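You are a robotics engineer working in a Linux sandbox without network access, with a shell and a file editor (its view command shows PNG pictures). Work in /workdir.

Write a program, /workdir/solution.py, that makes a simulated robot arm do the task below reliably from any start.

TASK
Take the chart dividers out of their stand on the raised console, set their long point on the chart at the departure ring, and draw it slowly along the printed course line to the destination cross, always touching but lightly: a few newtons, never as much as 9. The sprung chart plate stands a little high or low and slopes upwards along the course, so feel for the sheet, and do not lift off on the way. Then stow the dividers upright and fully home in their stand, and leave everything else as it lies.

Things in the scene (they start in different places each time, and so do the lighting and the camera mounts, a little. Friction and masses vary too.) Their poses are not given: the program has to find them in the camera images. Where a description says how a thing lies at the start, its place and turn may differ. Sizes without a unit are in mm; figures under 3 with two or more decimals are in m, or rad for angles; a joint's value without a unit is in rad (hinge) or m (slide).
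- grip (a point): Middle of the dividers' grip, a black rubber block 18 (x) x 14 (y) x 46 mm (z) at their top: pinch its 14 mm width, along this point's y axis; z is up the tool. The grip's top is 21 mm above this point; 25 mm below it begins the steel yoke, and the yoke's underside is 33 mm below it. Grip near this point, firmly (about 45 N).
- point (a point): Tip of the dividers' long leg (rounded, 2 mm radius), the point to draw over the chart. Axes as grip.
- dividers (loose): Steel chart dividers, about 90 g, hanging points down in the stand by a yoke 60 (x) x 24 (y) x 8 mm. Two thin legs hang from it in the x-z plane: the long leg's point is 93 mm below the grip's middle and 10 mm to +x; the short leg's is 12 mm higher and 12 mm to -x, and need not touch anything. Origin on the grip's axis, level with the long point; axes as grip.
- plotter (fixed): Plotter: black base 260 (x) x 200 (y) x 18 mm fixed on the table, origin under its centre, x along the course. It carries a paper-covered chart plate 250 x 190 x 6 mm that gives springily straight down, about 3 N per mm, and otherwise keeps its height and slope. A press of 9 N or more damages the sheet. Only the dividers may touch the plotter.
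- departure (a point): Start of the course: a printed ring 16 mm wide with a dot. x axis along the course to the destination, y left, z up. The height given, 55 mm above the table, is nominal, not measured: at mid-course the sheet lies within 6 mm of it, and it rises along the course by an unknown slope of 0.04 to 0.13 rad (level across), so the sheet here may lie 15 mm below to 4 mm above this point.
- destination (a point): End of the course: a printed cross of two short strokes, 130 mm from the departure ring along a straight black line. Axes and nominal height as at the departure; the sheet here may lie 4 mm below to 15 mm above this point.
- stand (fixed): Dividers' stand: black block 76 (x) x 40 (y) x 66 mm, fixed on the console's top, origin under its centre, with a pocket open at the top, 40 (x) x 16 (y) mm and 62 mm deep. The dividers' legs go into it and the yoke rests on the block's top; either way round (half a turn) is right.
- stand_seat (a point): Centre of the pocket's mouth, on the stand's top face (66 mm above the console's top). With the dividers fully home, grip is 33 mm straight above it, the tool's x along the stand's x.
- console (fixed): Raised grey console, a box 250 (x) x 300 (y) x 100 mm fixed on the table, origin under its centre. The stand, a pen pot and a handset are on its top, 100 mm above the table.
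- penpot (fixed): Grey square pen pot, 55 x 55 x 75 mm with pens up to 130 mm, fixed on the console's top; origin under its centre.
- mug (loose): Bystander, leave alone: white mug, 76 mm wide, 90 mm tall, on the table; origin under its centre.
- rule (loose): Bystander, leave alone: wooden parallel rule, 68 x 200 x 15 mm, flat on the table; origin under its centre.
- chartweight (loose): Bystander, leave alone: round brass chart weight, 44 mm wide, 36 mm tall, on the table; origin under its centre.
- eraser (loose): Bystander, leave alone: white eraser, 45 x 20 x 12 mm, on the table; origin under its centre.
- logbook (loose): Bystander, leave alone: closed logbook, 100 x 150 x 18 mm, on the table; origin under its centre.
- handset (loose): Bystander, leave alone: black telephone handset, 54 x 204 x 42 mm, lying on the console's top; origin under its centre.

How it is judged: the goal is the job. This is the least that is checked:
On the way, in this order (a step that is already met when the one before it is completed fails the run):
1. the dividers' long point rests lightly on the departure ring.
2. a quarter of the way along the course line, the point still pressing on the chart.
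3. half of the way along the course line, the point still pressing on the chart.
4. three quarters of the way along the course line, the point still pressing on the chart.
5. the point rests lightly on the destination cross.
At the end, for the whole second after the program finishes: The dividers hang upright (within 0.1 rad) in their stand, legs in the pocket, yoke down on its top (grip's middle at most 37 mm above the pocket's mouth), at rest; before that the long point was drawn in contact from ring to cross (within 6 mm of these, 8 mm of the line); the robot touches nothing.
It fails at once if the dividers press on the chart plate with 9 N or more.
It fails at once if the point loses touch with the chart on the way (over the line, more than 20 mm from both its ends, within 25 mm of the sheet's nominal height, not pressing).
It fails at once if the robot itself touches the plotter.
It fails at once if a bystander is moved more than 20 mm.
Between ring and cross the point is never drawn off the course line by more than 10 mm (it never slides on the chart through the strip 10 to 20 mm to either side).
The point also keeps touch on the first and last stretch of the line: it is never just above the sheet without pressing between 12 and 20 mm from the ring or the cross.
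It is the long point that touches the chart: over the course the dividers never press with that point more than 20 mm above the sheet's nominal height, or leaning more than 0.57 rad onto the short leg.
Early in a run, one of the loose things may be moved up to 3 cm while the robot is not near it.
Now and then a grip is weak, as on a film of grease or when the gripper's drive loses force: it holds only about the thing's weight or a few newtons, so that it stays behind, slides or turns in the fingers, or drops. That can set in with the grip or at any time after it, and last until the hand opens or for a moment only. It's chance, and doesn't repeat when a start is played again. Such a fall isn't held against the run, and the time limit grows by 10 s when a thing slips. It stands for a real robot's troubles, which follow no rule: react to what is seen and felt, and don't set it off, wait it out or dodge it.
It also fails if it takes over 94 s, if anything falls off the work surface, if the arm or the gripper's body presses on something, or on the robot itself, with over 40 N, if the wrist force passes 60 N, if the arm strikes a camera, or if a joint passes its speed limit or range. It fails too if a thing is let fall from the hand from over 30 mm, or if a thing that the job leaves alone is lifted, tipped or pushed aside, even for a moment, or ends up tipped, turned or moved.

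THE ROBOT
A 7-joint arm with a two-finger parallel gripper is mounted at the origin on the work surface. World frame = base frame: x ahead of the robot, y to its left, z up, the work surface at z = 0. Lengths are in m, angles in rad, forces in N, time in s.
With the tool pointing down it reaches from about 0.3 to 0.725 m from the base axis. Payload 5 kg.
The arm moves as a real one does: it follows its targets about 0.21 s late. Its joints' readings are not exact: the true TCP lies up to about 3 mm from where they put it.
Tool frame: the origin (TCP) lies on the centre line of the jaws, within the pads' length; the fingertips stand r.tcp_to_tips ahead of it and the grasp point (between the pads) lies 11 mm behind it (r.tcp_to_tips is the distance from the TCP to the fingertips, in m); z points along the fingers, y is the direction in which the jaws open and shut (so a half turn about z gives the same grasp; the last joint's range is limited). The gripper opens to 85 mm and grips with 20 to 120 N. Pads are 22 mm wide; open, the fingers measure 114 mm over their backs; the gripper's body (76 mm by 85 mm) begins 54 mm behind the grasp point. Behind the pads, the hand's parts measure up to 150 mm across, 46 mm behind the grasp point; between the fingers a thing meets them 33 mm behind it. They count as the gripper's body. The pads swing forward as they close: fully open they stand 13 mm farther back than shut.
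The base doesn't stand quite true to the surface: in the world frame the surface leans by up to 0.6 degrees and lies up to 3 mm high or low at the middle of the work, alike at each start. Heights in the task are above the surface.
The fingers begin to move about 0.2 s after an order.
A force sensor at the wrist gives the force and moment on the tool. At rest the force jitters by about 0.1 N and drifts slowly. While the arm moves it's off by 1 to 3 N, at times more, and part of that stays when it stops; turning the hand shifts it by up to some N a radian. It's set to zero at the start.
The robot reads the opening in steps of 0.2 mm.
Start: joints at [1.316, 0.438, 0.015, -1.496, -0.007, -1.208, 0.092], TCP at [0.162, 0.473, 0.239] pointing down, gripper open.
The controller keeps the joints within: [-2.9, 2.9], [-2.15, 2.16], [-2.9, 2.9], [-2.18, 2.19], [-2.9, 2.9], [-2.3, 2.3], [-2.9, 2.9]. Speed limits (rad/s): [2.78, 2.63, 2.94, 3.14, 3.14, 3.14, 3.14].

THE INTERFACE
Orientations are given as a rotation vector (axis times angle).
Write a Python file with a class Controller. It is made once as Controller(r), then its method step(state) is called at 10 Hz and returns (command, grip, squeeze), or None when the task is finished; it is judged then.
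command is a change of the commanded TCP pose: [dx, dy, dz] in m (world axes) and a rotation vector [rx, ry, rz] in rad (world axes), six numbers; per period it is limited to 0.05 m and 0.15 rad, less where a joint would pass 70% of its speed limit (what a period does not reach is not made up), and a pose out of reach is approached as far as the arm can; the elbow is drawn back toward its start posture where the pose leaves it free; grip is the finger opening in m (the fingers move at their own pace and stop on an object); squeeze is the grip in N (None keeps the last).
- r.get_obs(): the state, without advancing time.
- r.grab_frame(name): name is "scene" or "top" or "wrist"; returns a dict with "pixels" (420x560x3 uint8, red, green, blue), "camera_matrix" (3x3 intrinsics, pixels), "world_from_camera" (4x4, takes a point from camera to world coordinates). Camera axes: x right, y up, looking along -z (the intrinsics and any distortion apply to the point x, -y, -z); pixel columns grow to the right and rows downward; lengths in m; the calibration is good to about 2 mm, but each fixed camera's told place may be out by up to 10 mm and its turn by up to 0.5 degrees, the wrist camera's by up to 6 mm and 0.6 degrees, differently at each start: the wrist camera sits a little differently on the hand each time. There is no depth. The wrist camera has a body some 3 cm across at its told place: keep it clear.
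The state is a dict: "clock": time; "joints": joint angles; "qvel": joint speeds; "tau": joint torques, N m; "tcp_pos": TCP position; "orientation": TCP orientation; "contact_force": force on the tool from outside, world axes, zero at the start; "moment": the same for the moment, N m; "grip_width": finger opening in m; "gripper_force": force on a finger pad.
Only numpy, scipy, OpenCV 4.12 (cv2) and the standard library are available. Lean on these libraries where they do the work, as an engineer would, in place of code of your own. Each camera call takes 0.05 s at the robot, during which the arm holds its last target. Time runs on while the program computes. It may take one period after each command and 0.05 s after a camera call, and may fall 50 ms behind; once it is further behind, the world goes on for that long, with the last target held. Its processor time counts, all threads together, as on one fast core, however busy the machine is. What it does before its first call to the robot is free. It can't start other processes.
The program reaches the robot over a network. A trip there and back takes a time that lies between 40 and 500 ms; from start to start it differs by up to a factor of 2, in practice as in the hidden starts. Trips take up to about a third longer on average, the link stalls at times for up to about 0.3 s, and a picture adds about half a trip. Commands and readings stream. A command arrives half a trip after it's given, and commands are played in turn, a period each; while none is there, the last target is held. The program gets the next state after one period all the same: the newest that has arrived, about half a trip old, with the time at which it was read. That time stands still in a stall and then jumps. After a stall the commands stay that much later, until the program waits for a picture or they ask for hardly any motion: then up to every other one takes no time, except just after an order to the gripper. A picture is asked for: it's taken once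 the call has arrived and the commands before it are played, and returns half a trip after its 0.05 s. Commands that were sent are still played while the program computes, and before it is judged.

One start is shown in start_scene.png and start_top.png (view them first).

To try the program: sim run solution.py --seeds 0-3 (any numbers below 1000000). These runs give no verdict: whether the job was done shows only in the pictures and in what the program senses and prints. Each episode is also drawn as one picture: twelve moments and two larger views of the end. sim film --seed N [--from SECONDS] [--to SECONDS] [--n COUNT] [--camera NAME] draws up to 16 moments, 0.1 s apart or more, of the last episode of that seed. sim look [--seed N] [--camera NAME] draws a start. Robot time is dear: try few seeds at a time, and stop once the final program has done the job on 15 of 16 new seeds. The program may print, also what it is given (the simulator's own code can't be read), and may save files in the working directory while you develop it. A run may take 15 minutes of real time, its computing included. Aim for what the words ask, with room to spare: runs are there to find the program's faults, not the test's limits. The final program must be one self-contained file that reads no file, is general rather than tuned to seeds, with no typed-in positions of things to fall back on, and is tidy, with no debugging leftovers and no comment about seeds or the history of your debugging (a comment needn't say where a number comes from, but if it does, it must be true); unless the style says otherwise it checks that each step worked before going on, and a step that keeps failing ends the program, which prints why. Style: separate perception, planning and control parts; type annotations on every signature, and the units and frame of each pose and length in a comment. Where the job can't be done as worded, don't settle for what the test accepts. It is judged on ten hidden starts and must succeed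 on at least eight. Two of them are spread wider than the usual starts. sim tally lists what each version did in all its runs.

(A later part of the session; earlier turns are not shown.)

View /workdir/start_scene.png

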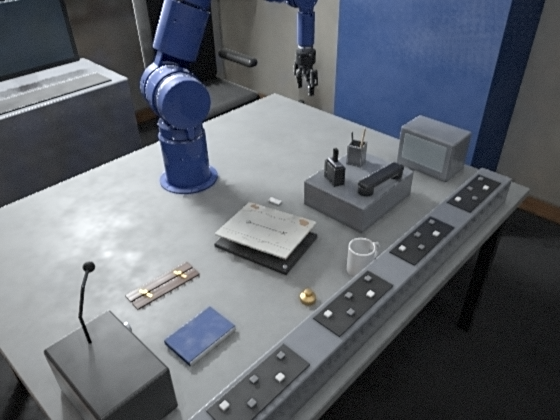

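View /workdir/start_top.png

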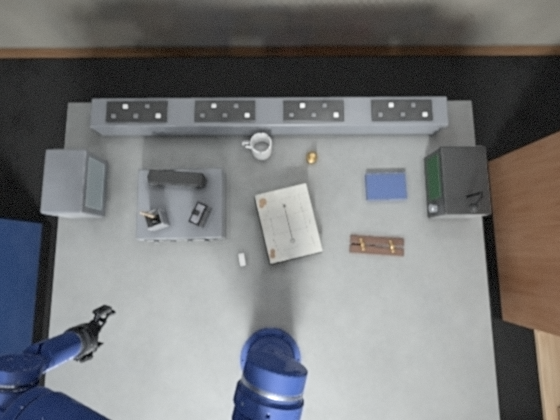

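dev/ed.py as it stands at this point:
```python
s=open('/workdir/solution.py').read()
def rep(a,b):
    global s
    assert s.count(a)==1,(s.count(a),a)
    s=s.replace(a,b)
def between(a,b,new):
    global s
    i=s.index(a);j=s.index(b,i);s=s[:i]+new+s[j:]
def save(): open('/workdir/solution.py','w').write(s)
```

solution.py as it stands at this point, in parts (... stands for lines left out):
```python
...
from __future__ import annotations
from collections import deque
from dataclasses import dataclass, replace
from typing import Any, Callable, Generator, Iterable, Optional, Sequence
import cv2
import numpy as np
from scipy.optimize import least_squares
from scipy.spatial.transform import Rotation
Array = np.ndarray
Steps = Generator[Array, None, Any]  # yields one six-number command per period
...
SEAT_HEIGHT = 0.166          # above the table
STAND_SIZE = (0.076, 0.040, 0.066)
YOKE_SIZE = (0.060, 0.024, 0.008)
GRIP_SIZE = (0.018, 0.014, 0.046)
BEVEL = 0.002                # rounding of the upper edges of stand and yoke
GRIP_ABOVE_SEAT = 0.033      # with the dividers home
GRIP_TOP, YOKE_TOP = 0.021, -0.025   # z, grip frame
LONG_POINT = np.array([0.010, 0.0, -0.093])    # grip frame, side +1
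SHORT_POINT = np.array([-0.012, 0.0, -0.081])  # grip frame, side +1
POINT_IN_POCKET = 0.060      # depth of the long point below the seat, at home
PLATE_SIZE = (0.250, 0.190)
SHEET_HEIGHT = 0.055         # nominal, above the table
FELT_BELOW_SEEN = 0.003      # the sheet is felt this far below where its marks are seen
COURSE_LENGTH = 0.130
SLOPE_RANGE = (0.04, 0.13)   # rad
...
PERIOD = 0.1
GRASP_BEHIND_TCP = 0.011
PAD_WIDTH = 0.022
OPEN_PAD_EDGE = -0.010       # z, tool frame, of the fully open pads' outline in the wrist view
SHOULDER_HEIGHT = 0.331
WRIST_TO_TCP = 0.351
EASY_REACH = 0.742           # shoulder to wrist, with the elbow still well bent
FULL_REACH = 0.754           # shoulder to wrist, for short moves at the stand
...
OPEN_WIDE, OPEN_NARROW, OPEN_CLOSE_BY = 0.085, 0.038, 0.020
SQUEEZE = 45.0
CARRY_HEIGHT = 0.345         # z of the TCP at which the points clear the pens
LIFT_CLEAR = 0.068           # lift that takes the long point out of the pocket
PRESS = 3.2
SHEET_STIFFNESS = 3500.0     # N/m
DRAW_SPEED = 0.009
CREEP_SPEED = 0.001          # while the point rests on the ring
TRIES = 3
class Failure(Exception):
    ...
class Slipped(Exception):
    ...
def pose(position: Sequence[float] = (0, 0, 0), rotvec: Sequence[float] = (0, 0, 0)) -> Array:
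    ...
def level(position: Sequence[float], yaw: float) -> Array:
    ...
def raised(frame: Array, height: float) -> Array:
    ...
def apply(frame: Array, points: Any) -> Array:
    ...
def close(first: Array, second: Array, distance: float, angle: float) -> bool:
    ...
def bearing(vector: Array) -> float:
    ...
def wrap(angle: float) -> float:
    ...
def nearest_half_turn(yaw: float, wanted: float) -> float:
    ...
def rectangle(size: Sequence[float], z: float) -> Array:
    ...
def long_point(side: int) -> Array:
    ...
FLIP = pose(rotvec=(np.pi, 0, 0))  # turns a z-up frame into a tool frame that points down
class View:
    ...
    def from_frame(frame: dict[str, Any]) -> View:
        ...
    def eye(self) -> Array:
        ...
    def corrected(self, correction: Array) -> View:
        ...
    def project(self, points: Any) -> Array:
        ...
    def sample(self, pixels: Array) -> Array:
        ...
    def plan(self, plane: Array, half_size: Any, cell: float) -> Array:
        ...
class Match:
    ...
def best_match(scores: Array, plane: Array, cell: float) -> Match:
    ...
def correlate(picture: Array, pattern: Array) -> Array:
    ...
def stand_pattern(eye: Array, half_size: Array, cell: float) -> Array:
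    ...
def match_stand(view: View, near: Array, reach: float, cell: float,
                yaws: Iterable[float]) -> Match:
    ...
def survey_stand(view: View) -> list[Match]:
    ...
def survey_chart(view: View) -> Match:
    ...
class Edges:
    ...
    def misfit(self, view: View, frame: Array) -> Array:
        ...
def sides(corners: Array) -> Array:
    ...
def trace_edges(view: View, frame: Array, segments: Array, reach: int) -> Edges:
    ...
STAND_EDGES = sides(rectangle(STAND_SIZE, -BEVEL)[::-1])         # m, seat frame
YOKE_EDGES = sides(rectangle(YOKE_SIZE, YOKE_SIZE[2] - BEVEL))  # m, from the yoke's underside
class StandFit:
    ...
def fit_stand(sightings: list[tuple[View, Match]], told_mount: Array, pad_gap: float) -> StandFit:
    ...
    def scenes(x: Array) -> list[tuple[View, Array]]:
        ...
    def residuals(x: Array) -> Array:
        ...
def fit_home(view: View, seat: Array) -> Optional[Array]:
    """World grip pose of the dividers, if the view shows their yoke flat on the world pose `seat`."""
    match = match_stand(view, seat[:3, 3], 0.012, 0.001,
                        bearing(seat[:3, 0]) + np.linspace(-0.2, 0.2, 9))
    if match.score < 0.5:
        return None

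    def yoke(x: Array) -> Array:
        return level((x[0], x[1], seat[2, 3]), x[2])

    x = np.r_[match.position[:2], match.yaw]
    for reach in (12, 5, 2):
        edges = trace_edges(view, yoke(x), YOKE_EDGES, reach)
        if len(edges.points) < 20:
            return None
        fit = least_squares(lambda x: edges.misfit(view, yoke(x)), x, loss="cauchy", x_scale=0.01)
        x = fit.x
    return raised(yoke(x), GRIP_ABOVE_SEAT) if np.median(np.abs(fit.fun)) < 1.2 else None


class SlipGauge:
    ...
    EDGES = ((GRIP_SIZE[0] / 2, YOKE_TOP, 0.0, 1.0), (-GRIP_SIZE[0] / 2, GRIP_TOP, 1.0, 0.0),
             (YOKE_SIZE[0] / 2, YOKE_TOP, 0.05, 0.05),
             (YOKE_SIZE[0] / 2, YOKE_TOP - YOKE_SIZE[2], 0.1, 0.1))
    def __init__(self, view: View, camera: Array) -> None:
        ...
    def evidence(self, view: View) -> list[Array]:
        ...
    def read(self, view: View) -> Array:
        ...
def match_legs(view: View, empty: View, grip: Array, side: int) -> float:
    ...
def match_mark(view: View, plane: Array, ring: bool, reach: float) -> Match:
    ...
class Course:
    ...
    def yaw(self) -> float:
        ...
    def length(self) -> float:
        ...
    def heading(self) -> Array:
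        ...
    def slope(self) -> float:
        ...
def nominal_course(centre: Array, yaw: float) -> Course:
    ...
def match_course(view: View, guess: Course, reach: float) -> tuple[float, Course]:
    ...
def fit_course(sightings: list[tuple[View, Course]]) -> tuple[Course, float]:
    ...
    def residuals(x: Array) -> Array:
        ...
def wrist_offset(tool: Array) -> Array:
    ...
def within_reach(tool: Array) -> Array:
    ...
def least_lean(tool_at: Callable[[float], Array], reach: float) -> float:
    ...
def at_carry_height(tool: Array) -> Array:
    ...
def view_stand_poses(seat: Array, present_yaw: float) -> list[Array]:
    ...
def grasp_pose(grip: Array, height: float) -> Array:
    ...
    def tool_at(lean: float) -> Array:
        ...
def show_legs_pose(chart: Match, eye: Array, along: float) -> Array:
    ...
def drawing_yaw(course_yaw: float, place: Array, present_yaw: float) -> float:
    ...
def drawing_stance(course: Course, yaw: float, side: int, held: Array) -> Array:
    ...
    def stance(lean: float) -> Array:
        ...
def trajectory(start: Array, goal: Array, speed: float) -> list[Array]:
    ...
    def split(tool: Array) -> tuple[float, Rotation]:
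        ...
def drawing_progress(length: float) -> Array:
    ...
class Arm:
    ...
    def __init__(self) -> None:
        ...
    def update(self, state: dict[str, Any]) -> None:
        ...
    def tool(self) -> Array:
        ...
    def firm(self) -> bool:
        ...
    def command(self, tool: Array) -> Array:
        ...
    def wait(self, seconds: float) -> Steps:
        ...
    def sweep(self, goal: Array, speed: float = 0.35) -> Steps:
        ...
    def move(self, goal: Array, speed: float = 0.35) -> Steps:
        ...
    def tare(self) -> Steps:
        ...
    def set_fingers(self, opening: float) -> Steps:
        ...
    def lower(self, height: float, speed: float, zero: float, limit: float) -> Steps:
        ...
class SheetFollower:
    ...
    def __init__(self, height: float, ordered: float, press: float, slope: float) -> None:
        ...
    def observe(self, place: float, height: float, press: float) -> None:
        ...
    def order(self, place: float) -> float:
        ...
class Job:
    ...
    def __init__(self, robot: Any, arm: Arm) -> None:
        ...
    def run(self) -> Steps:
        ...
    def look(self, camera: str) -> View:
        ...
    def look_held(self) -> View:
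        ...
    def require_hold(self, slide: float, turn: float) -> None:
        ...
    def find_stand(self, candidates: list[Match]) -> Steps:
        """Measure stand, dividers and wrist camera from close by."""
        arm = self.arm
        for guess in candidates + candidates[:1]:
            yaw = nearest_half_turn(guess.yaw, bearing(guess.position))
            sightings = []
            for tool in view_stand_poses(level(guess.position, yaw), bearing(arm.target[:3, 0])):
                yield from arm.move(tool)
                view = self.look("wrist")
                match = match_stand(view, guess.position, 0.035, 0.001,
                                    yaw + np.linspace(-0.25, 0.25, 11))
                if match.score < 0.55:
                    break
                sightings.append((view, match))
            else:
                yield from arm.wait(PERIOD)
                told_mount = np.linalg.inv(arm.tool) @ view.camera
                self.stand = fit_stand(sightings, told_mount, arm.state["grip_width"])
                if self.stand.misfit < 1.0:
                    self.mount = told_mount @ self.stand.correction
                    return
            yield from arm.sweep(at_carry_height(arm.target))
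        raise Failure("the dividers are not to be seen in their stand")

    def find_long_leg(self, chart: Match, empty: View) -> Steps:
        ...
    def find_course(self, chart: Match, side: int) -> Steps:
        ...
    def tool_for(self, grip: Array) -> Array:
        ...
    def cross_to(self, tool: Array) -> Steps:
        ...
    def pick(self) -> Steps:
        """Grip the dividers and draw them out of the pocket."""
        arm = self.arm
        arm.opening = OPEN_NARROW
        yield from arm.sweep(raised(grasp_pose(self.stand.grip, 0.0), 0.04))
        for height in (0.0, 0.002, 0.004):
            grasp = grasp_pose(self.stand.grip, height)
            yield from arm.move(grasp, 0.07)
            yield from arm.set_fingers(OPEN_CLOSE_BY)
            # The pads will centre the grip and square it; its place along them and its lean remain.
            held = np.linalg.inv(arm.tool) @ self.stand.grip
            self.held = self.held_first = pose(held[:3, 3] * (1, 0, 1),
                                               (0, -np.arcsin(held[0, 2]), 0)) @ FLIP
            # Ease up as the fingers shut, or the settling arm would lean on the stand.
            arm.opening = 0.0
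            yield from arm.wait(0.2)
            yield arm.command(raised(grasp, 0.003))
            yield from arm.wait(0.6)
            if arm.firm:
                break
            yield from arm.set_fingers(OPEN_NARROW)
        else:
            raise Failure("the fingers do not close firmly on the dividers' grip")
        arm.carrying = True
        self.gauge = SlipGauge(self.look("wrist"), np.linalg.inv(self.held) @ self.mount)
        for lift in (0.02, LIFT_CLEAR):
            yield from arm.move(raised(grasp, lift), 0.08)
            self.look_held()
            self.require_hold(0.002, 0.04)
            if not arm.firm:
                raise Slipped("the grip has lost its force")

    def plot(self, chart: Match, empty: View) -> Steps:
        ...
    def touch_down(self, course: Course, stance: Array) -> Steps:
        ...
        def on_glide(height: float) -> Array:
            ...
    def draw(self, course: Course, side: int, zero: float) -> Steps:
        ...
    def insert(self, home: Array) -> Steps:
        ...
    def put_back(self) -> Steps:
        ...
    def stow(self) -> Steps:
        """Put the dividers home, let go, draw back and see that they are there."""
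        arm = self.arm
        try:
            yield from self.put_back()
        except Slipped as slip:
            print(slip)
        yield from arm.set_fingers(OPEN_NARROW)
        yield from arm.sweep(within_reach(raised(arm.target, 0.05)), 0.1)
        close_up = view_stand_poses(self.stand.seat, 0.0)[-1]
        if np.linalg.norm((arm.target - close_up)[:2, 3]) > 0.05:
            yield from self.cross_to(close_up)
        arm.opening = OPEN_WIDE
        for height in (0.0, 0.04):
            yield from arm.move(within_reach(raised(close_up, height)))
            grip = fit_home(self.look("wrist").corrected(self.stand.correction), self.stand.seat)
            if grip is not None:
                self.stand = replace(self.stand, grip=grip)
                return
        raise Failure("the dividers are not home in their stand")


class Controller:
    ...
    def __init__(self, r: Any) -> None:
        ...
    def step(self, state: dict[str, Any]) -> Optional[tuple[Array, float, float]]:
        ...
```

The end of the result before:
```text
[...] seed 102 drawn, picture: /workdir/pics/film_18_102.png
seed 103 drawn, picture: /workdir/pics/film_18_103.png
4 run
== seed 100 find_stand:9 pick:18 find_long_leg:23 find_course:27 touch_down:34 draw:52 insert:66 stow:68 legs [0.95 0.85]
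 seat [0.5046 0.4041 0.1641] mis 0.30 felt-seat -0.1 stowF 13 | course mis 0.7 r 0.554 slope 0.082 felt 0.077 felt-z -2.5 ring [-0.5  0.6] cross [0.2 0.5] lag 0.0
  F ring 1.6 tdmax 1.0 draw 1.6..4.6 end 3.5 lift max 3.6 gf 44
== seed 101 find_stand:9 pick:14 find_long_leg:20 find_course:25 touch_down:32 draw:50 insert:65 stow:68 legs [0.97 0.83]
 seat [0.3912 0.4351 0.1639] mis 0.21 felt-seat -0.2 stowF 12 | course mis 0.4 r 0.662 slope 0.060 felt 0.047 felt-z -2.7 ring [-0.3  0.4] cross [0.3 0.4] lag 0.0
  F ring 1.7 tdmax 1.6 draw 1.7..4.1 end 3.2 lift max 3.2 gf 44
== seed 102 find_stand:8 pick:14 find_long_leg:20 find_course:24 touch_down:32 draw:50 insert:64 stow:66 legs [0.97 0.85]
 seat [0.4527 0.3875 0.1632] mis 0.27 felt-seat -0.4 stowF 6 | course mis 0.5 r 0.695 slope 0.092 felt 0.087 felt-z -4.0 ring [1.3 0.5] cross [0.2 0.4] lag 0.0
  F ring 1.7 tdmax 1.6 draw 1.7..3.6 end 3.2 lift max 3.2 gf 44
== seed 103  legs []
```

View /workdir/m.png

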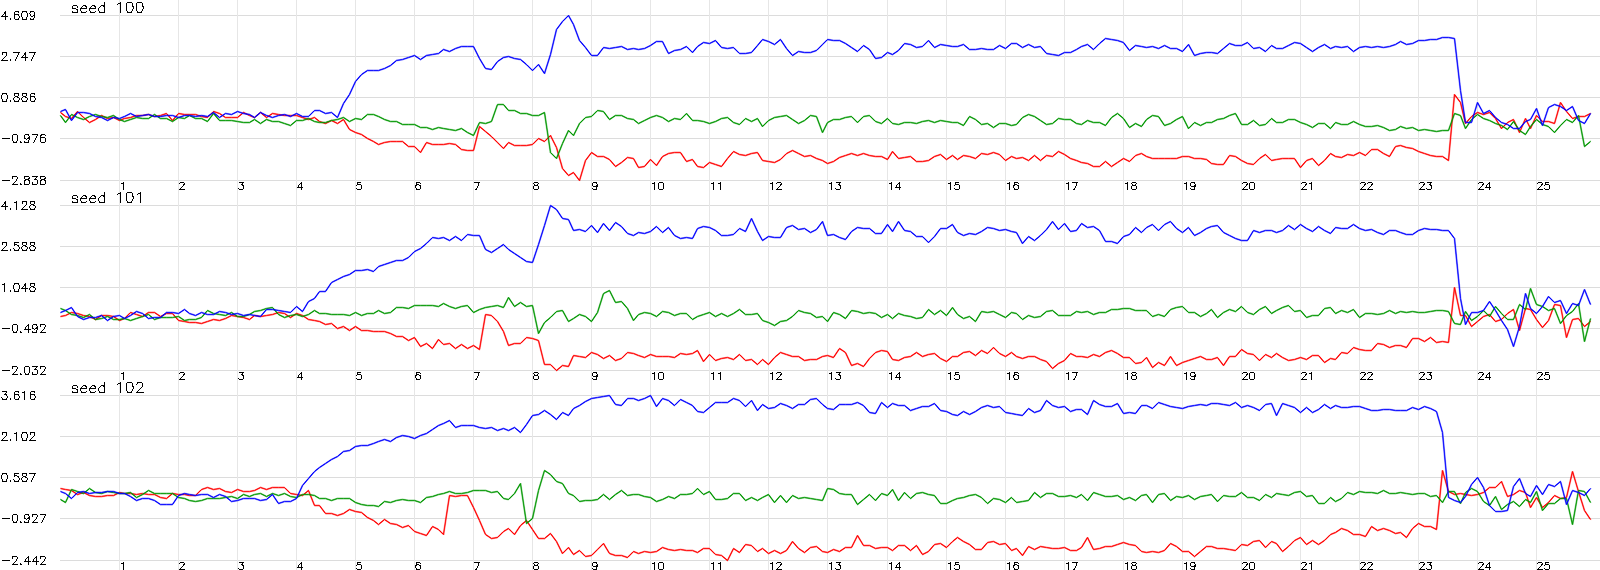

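```bash
cd /workdir; python3 - <<'E'
import sys,pickle;sys.path[:0]=['.','dev']
from solution import *
np.set_printoptions(precision=3,suppress=True,linewidth=220)
fr,log,ev=pickle.load(open(f'dev/logs/s103.pkl','rb'));V=[View.from_frame(f[1]) for f in fr]
c=survey_stand(V[0]);print(c[:3],[e[:2] for e in ev])
for v in V[2:]:print(match_stand(v,c[0].position,.035,.001,c[0].yaw+np.linspace(-.25,.25,11)))
W=[f['pixels'][...,::-1] for n,f,i,h in fr];W+=[W[0]*0]*12;cv2.imwrite('m3.png',np.vstack([np.hstack(W[i*3:i*3+3]) for i in range(3)]))
for sd in(100,101):
  fr,log,ev=pickle.load(open(f'dev/logs/s{sd}.pkl','rb'));E={n:(i,r) for n,i,r in ev};print(sd)
  for s,p in log[E['pick'][0]+15:E['pick_end'][0]-20]:print(round(s['clock'],2),(s['tcp_pos']-p[:3,3])*1000,s['tcp_pos'][2]*1000//.1/10,s['contact_force'],round(s['grip_width']*1000,1),round(s['gripper_force'],1))
E
```

View /workdir/m3.png

```text
[Match(score=0.7988896369934082, position=array([0.456, 0.29 , 0.166]), yaw=-0.15707963267948966), Match(score=0.5799654126167297, position=array([ 0.696, -0.172,  0.166]), yaw=-1.2566370614359172), Match(score=0.5331531763076782, position=array([0.547, 0.574, 0.166]), yaw=0.0)] [('find_stand', 8)]
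Match(score=0.7565518617630005, position=array([0.456, 0.276, 0.166]), yaw=-0.10707963267948961)
Match(score=0.5819568634033203, position=array([0.452, 0.276, 0.166]), yaw=-0.10707963267948961)
Match(score=0.5107910633087158, position=array([0.452, 0.276, 0.166]), yaw=-0.10707963267948961)
Match(score=0.1654842495918274, position=array([0.442, 0.331, 0.166]), yaw=-0.40707963267948966)
Match(score=0.46956759691238403, position=array([0.458, 0.292, 0.166]), yaw=-0.15707963267948966)
Match(score=0.7488688230514526, position=array([0.456, 0.276, 0.166]), yaw=-0.10707963267948961)
Match(score=0.5814533233642578, position=array([0.452, 0.276, 0.166]), yaw=-0.10707963267948961)
Match(score=0.5150025486946106, position=array([0.452, 0.276, 0.166]), yaw=-0.10707963267948961)
100
10.19 [-1.194  2.626  8.705] 194.7 [-0.77   0.469 -0.182] 37.9 0.0
10.29 [-1.611  2.834  4.374] 190.4 [-0.313  0.517 -0.23 ] 37.9 0.0
10.39 [-1.799  2.927  1.866] 187.9 [-0.913  0.488  0.142] 37.9 0.0
10.49 [-1.009  2.01   1.148] 187.2 [-0.352 -0.005  0.238] 37.9 0.0
10.59 [-0.684  1.582  0.862] 186.9 [-0.477  0.285  0.313] 37.9 0.0
10.69 [-0.627  1.307  0.623] 186.6 [-0.516  0.328  0.175] 37.9 0.0
10.79 [-0.606  1.02   0.439] 186.5 [-0.551  0.24   0.302] 37.9 0.0
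10.89 [-0.102  0.173  0.294] 186.3 [-0.746  0.514  0.275] 37.9 0.0
10.99 [ 0.689 -1.022  0.178] 186.2 [-0.534  0.36   0.212] 33.3 0.0
11.09 [ 1.299 -1.96   0.095] 186.1 [-0.553  0.402  0.339] 20.5 0.0
11.19 [ 1.356 -2.077 -0.081] 185.9 [-0.322  0.416  0.117] 20.0 0.0
11.29 [ 0.54  -0.843 -0.4  ] 185.6 [-0.569  0.52  -0.07 ] 20.0 0.0
11.39 [ 0.002 -0.092 -0.643] 185.4 [-0.306  0.363  0.034] 20.0 0.0
11.49 [-0.045 -0.108 -3.798] 185.2 [-0.2    0.324  0.053] 20.0 0.0
11.59 [-0.014 -0.185 -3.915] 185.1 [-0.189  0.339 -0.015] 15.3 0.0
11.69 [ 0.097 -0.144 -3.855] 185.2 [-2.499 -1.291  9.209] 13.4 44.6
11.79 [ 0.223 -0.04  -3.852] 185.2 [-2.72  -1.82  11.143] 13.4 44.8
11.89 [ 0.025  0.281 -4.065] 185.0 [-0.281  0.12  -0.743] 13.7 20.9
11.99 [-0.068  0.715 -3.67 ] 185.4 [-0.537  0.393 -0.885] 13.9 12.9
12.09 [ 0.29   0.725 -2.224] 186.8 [-0.368  0.341 -0.656] 13.9 12.8
12.19 [-0.196  0.133 -1.033] 188.0 [-0.555  0.093 -0.466] 13.9 12.8
12.29 [-0.321 -0.028 -0.569] 188.5 [-0.585  0.321 -0.424] 13.9 12.8
12.39 [-0.451 -0.086 -0.48 ] 188.5 [-0.613  0.147 -0.63 ] 13.9 12.8
12.49 [-0.007  0.231 -0.009] 189.0 [-0.568  0.406  0.129] 18.5 0.0
12.59 [0.162 0.336 0.186] 189.2 [-0.659  0.305  0.23 ] 33.3 0.0
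12.69 [0.141 0.362 0.181] 189.2 [-0.524  0.271  0.136] 37.9 0.0
12.79 [0.159 0.339 0.149] 189.2 [-0.524  0.309  0.096] 37.9 0.0
12.89 [0.238 0.42  0.692] 189.5 [-0.577  0.334 -0.141] 37.9 0.0
12.99 [0.383 0.516 1.775] 190.1 [-0.52   0.174  0.187] 37.9 0.0
13.09 [0.472 0.578 2.249] 190.3 [-0.563  0.195  0.19 ] 37.9 0.0
13.19 [0.488 0.593 2.227] 190.3 [-0.571  0.273  0.25 ] 37.9 0.0
13.29 [0.542 0.6   2.235] 190.3 [-0.623  0.191  0.102] 37.9 0.0
13.39 [0.6   0.563 2.221] 190.2 [-0.686  0.204  0.227] 37.9 0.0
13.49 [0.628 0.591 2.205] 190.2 [-0.58   0.236  0.304] 37.9 0.0
13.59 [0.675 0.623 2.209] 190.2 [-0.615  0.201  0.108] 37.9 0.0
13.69 [0.709 0.658 2.204] 190.2 [-0.636  0.276  0.232] 37.9 0.0
13.79 [0.265 0.248 1.676] 189.7 [-0.076  0.23   0.202] 37.9 0.0
13.89 [-0.168 -0.061  1.25 ] 189.3 [-0.209  0.308  0.147] 37.9 0.0
13.99 [-0.234 -0.116  1.143] 189.2 [-0.327  0.283  0.233] 37.9 0.0
14.09 [-0.261 -0.153  1.079] 189.1 [-0.294  0.281  0.212] 37.9 0.0
14.19 [-0.349 -0.201  0.951] 189.0 [-0.365  0.19   0.132] 37.9 0.0
14.29 [-0.27  -0.128  0.903] 188.9 [-0.66  -0.102  0.051] 33.3 0.0
14.39 [0.078 0.267 0.839] 188.9 [-0.539  0.214  0.192] 20.5 0.0
14.49 [0.09  0.225 0.823] 188.8 [-0.696  0.051  0.133] 20.0 0.0
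14.59 [0.066 0.224 0.78 ] 188.8 [-0.65   0.06   0.178] 20.0 0.0
14.69 [0.043 0.24  0.739] 188.8 [-0.629  0.173  0.229] 20.0 0.0
14.79 [ 0.014  0.215 -2.328] 188.7 [-0.686  0.151  0.226] 20.0 0.0
14.89 [ 0.03   0.186 -2.351] 188.7 [-0.597  0.157  0.216] 20.0 0.0
14.99 [ 0.117  0.223 -2.3  ] 188.7 [-1.616 -0.425  6.659] 13.4 44.4
15.09 [ 0.175  0.282 -2.295] 188.7 [-2.888 -1.287  9.258] 13.4 44.8
15.19 [ 0.246  0.328 -2.283] 188.7 [-2.754 -1.78  10.107] 13.4 44.9
15.29 [ 0.271  0.352 -2.321] 188.7 [-3.045 -2.031 11.254] 13.4 45.1
15.39 [ 0.279  0.365 -2.321] 188.7 [-3.281 -2.066 11.818] 13.4 45.1
15.49 [ 0.32   0.374 -4.97 ] 188.7 [-3.322 -2.146 12.219] 13.4 45.2
15.79 [  0.353   0.427 -10.811] 188.7 [-3.47  -2.246 13.212] 13.4 45.3
15.89 [  0.372   0.435 -16.66 ] 188.7 [-3.151 -2.235 13.145] 13.4 45.3
101
10.24 [-0.423  0.649  4.357] 190.2 [ 0.873 -0.231 -0.366] 37.9 0.0
10.34 [-0.392  0.667  1.971] 187.8 [ 0.59  -0.271 -0.086] 37.9 0.0
10.44 [-0.227  0.698  1.157] 187.0 [ 0.613 -0.57   0.14 ] 37.9 0.0
10.54 [-0.021  0.647  0.905] 186.7 [ 0.6   -0.342  0.125] 37.9 0.0
10.64 [0.034 0.472 0.737] 186.5 [ 0.594 -0.251 -0.015] 37.9 0.0
10.74 [0.185 0.177 0.594] 186.4 [ 0.658 -0.51  -0.105] 37.9 0.0
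10.84 [ 0.752 -0.502  0.508] 186.3 [ 0.807 -0.446 -0.213] 33.3 0.0
10.94 [ 1.166 -0.982  0.398] 186.2 [ 0.68  -0.376 -0.016] 20.5 0.0
11.04 [ 0.605 -0.374  0.161] 186.0 [ 0.482 -0.248 -0.109] 20.0 0.0
11.15 [ 0.074  0.192 -0.052] 185.8 [ 0.685 -0.427 -0.037] 20.0 0.0
11.24 [ 0.048  0.186 -0.155] 185.7 [ 0.445 -0.363 -0.061] 20.0 0.0
11.34 [ 0.138  0.026 -3.221] 185.6 [ 0.516 -0.429  0.106] 20.0 0.0
11.44 [ 0.104  0.024 -3.348] 185.5 [ 0.497 -0.223  0.1  ] 15.3 0.0
11.54 [ 0.171  0.113 -3.289] 185.5 [-2.148 -2.481 12.468] 13.4 44.9
11.64 [ 0.253  0.174 -3.309] 185.5 [-2.434 -2.489 14.722] 13.4 45.2
11.74 [ 0.287  0.267 -3.292] 185.5 [-3.424 -3.264 17.83 ] 13.4 45.6
11.84 [ 0.36   0.292 -3.295] 185.5 [-3.917 -3.362 19.881] 13.4 45.9
11.94 [ 0.41   0.374 -3.306] 185.5 [-3.665 -3.609 21.123] 13.4 46.1
12.04 [ 0.456  0.394 -5.996] 185.5 [-4.631 -4.014 23.248] 13.4 46.3
12.28 [  0.539   0.479 -11.844] 185.5 [-4.885 -4.083 25.743] 13.4 46.7
```

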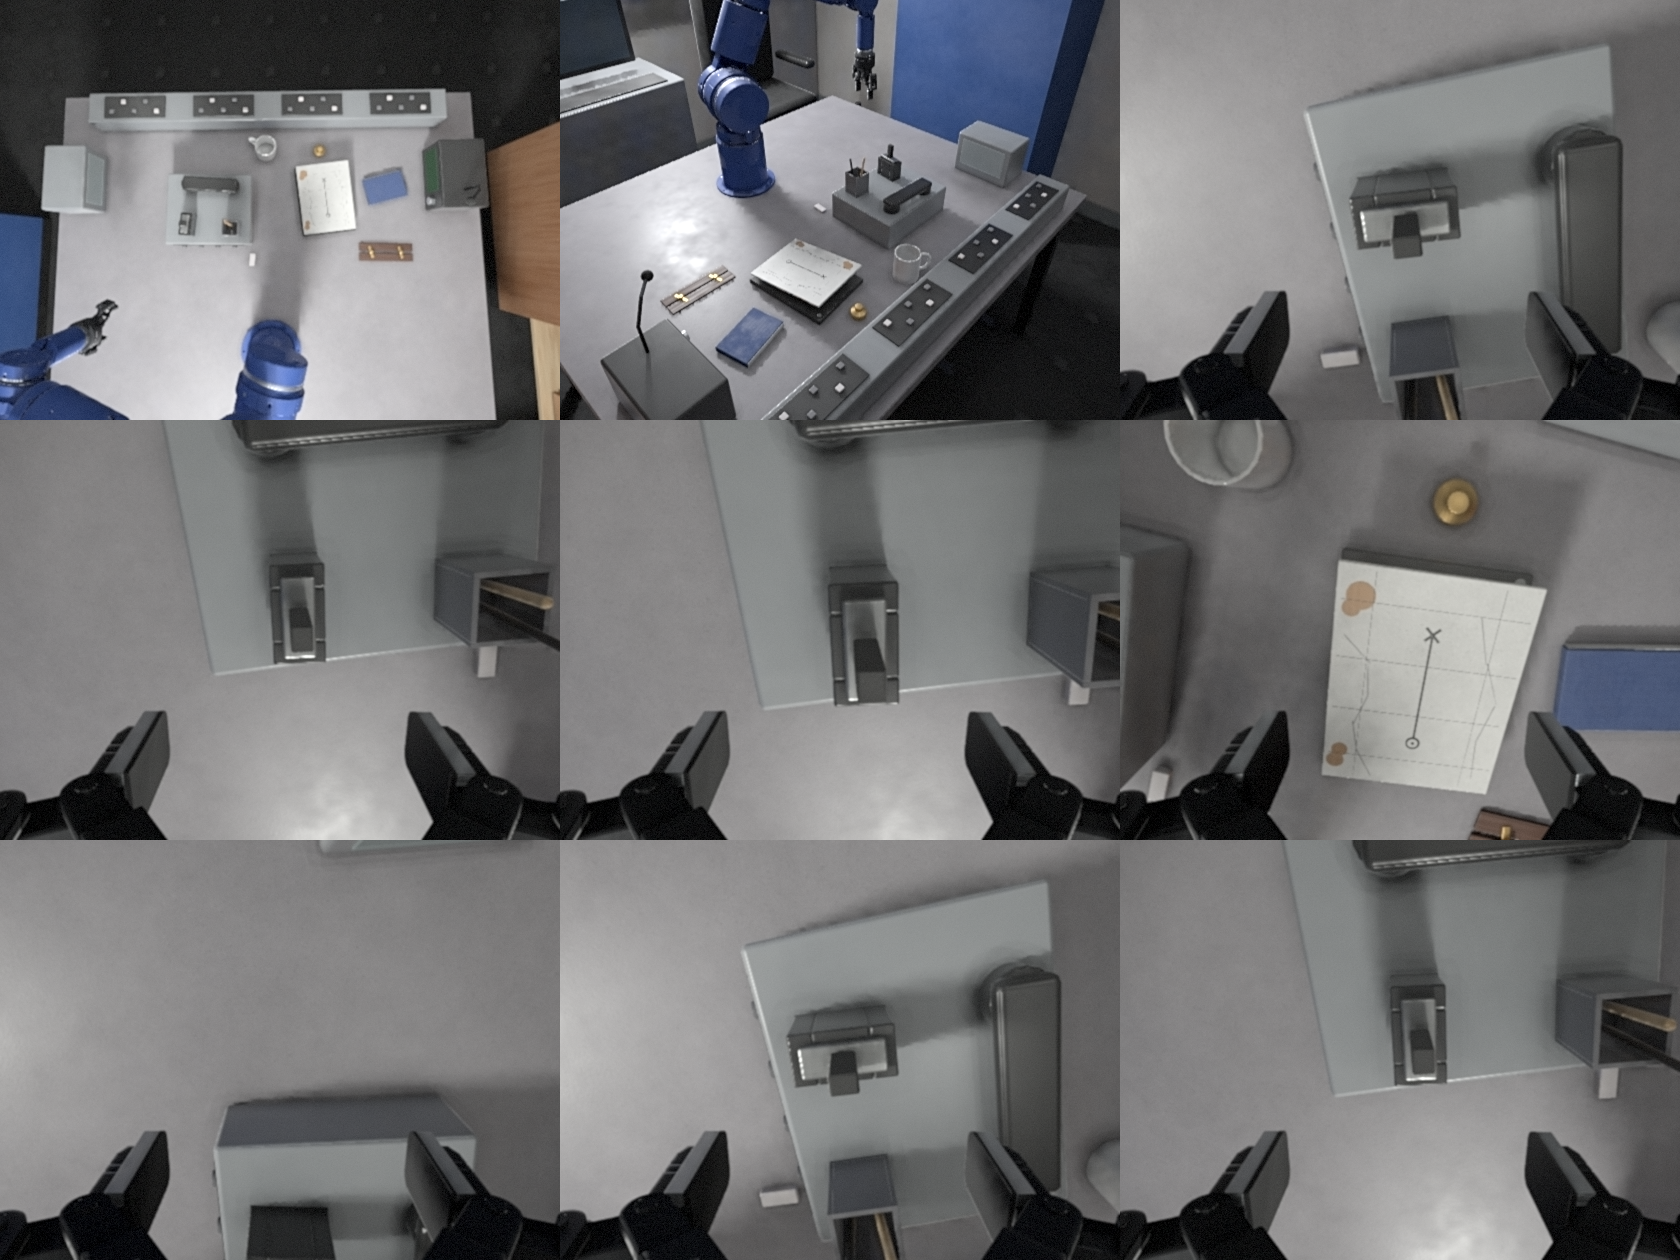

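```bash
cd /workdir; python3 - <<'E'
import sys;sys.path.insert(0,'dev')
from ed import *
rep("""                if match.score < 0.55:
                    break
                sightings.append((view, match))
""","""                sightings.append((view, match))
                # A shadow on the yoke can halve the score, so the views must also agree.
                if (match.score < 0.35
                        or np.linalg.norm(match.position - sightings[0][1].position) > 0.02):
                    break
""")
rep("if self.stand.misfit < 1.0:","if self.stand.misfit < 0.8:")
rep("""    if match.score < 0.5:
        return None""","""    if match.score < 0.35:
        return None""")
rep("np.median(np.abs(fit.fun)) < 1.2","np.median(np.abs(fit.fun)) < 0.8")
between("        for height in (0.0, 0.002, 0.004):","            if arm.firm:",'''        for height in (0.002, 0.003, 0.005):
            grasp = grasp_pose(self.stand.grip, height)
            # Come to the grasp from just below: an arm that is still settling downwards would
            # press the gripped dividers on their stand.
            yield from arm.move(raised(grasp, -0.003), 0.07)
            yield arm.command(grasp)
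            yield from arm.set_fingers(OPEN_CLOSE_BY)
            yield from arm.move(grasp)
            # The pads will centre the grip and square it; its place along them and its lean remain.
            held = np.linalg.inv(arm.tool) @ self.stand.grip
            self.held = self.held_first = pose(held[:3, 3] * (1, 0, 1),
                                               (0, -np.arcsin(held[0, 2]), 0)) @ FLIP
            arm.opening = 0.0
            yield from arm.wait(0.3)
            yield arm.command(raised(grasp, 0.002))
            yield from arm.wait(0.6)
''')
rep("""        for height in (0.0, 0.04):
            yield from arm.move(within_reach(raised(close_up, height)))
""","""        for tool in (close_up, across):
            yield from arm.move(tool)
""")
rep("close_up = view_stand_poses(self.stand.seat, 0.0)[-1]","across, _, close_up = view_stand_poses(self.stand.seat, bearing(arm.target[:3, 0]))")
save()
E
cat > dev/t6.py <<'E'
import sys,pickle,glob;sys.path[:0]=['.','dev']
import solution
from solution import *
np.set_printoptions(precision=2,suppress=True,linewidth=220)
for fn in sorted(glob.glob('dev/logs/s*.pkl')):
  fr,log,ev=pickle.load(open(fn,'rb'));V=[View.from_frame(f[1]) for f in fr];c=survey_stand(V[0])[0]
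  sg=[(v,match_stand(v,c.position,.035,.001,c.yaw+np.linspace(-.25,.25,11))) for v in V[2:5]];s=log[fr[4][2]+1][0]
  tm=np.linalg.inv(pose(log[fr[4][2]][0]['tcp_pos'],log[fr[4][2]][0]['orientation']))@V[4].camera
  st=fit_stand(sg,tm,.0854);o=[]
  for k in(2,4,-1,-2,7):
    g=fit_home(V[k].corrected(st.correction),st.seat);o.append(None if g is None else (np.linalg.inv(st.grip)@g)[[0,1,1],[3,3,0]]*1000)
  print(fn[9:],np.array([m.score for v,m in sg]),np.array([np.linalg.norm(m.position-sg[0][1].position)*1000 for v,m in sg[1:]]),round(st.misfit,2),st.seat[2,3].round(4),*o)
E
python3 dev/t6.py
```

```text
s1.pkl [0.82 0.76 0.75] [7.08 6.39] 0.59 0.1639 [ 0.29  0.14 -0.92] [-0.51 -0.19  7.31] [0.29 0.42 7.37] None None
s100.pkl [0.83 0.72 0.67] [3.95 4.28] 0.3 0.1657 [ 0.23 -0.27  3.76] [-0.35  0.11 -0.56] [ 0.7   0.81 -2.14] None None
s101.pkl [0.87 0.83 0.81] [3.31 3.08] 0.2 0.1646 [ 0.18 -0.27  3.34] [-0.12  0.05 -2.3 ] [0.36 0.56 8.39] None None
s102.pkl [0.8  0.78 0.76] [7.02 6.71] 0.28 0.1647 [ 0.19 -0.15 -1.05] [-0.33  0.01  1.32] [ 0.37  1.39 10.19] None None
s103.pkl [0.76 0.58 0.51] [4.2  3.65] 0.32 0.1634 [  0.12  -0.06 -12.16] [-0.18 -0.41 15.91] [-0.19 -0.38 18.16] [-0.17  0.37 -2.32] [ 0.09 -0.1  -6.35]
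s2.pkl [0.81 0.72 0.71] [5.04 5.49] 0.3 0.164 [ 0.18 -0.23  6.48] None [ 1.23 -0.06  7.89] None None
s21.pkl [0.85 0.87 0.83] [3.54 3.68] 0.28 0.1662 [ 0.22 -0.11  1.31] [-0.33 -0.11  1.19] [ 0.03  0.77 -5.06] None None
s23.pkl [0.8  0.71 0.67] [4.16 4.65] 0.3 0.1656 [ 0.19 -0.19 -1.56] [-0.52  0.23 -8.18] [  0.38   1.36 -15.3 ] None None
s3.pkl [0.84 0.76 0.74] [1.68 1.76] 0.26 0.1657 [ 0.01 -0.14  0.82] [ -0.01   0.23 -12.39] [ 0.56 -0.35 19.89] None None
s4.pkl [0.72 0.64 0.57] [3.99 3.84] 0.28 0.1635 [  0.17  -0.35 -11.55] [ -0.26   1.38 -16.78] [1.37 0.23 3.78] None None
s43.pkl [0.73 0.67 0.62] [8.09 7.47] 0.39 0.1646 [ 0.05 -0.14 -1.07] [ -0.29   0.39 -14.28] [ -0.32   1.62 -14.08] None None
s5.pkl [0.71 0.67 0.67] [7.93 7.68] 0.42 0.1648 [ 0.22 -0.15  1.81] [-0.38  0.01 -1.42] [1.24 0.81 7.69] [-15.53   4.55  21.32] None
s6.pkl [0.79 0.82 0.8 ] [1.98 2.12] 0.25 0.1651 [ 0.13 -0.28  3.  ] [-0.29  0.02  0.32] [  0.24   0.71 -11.63] None None
```

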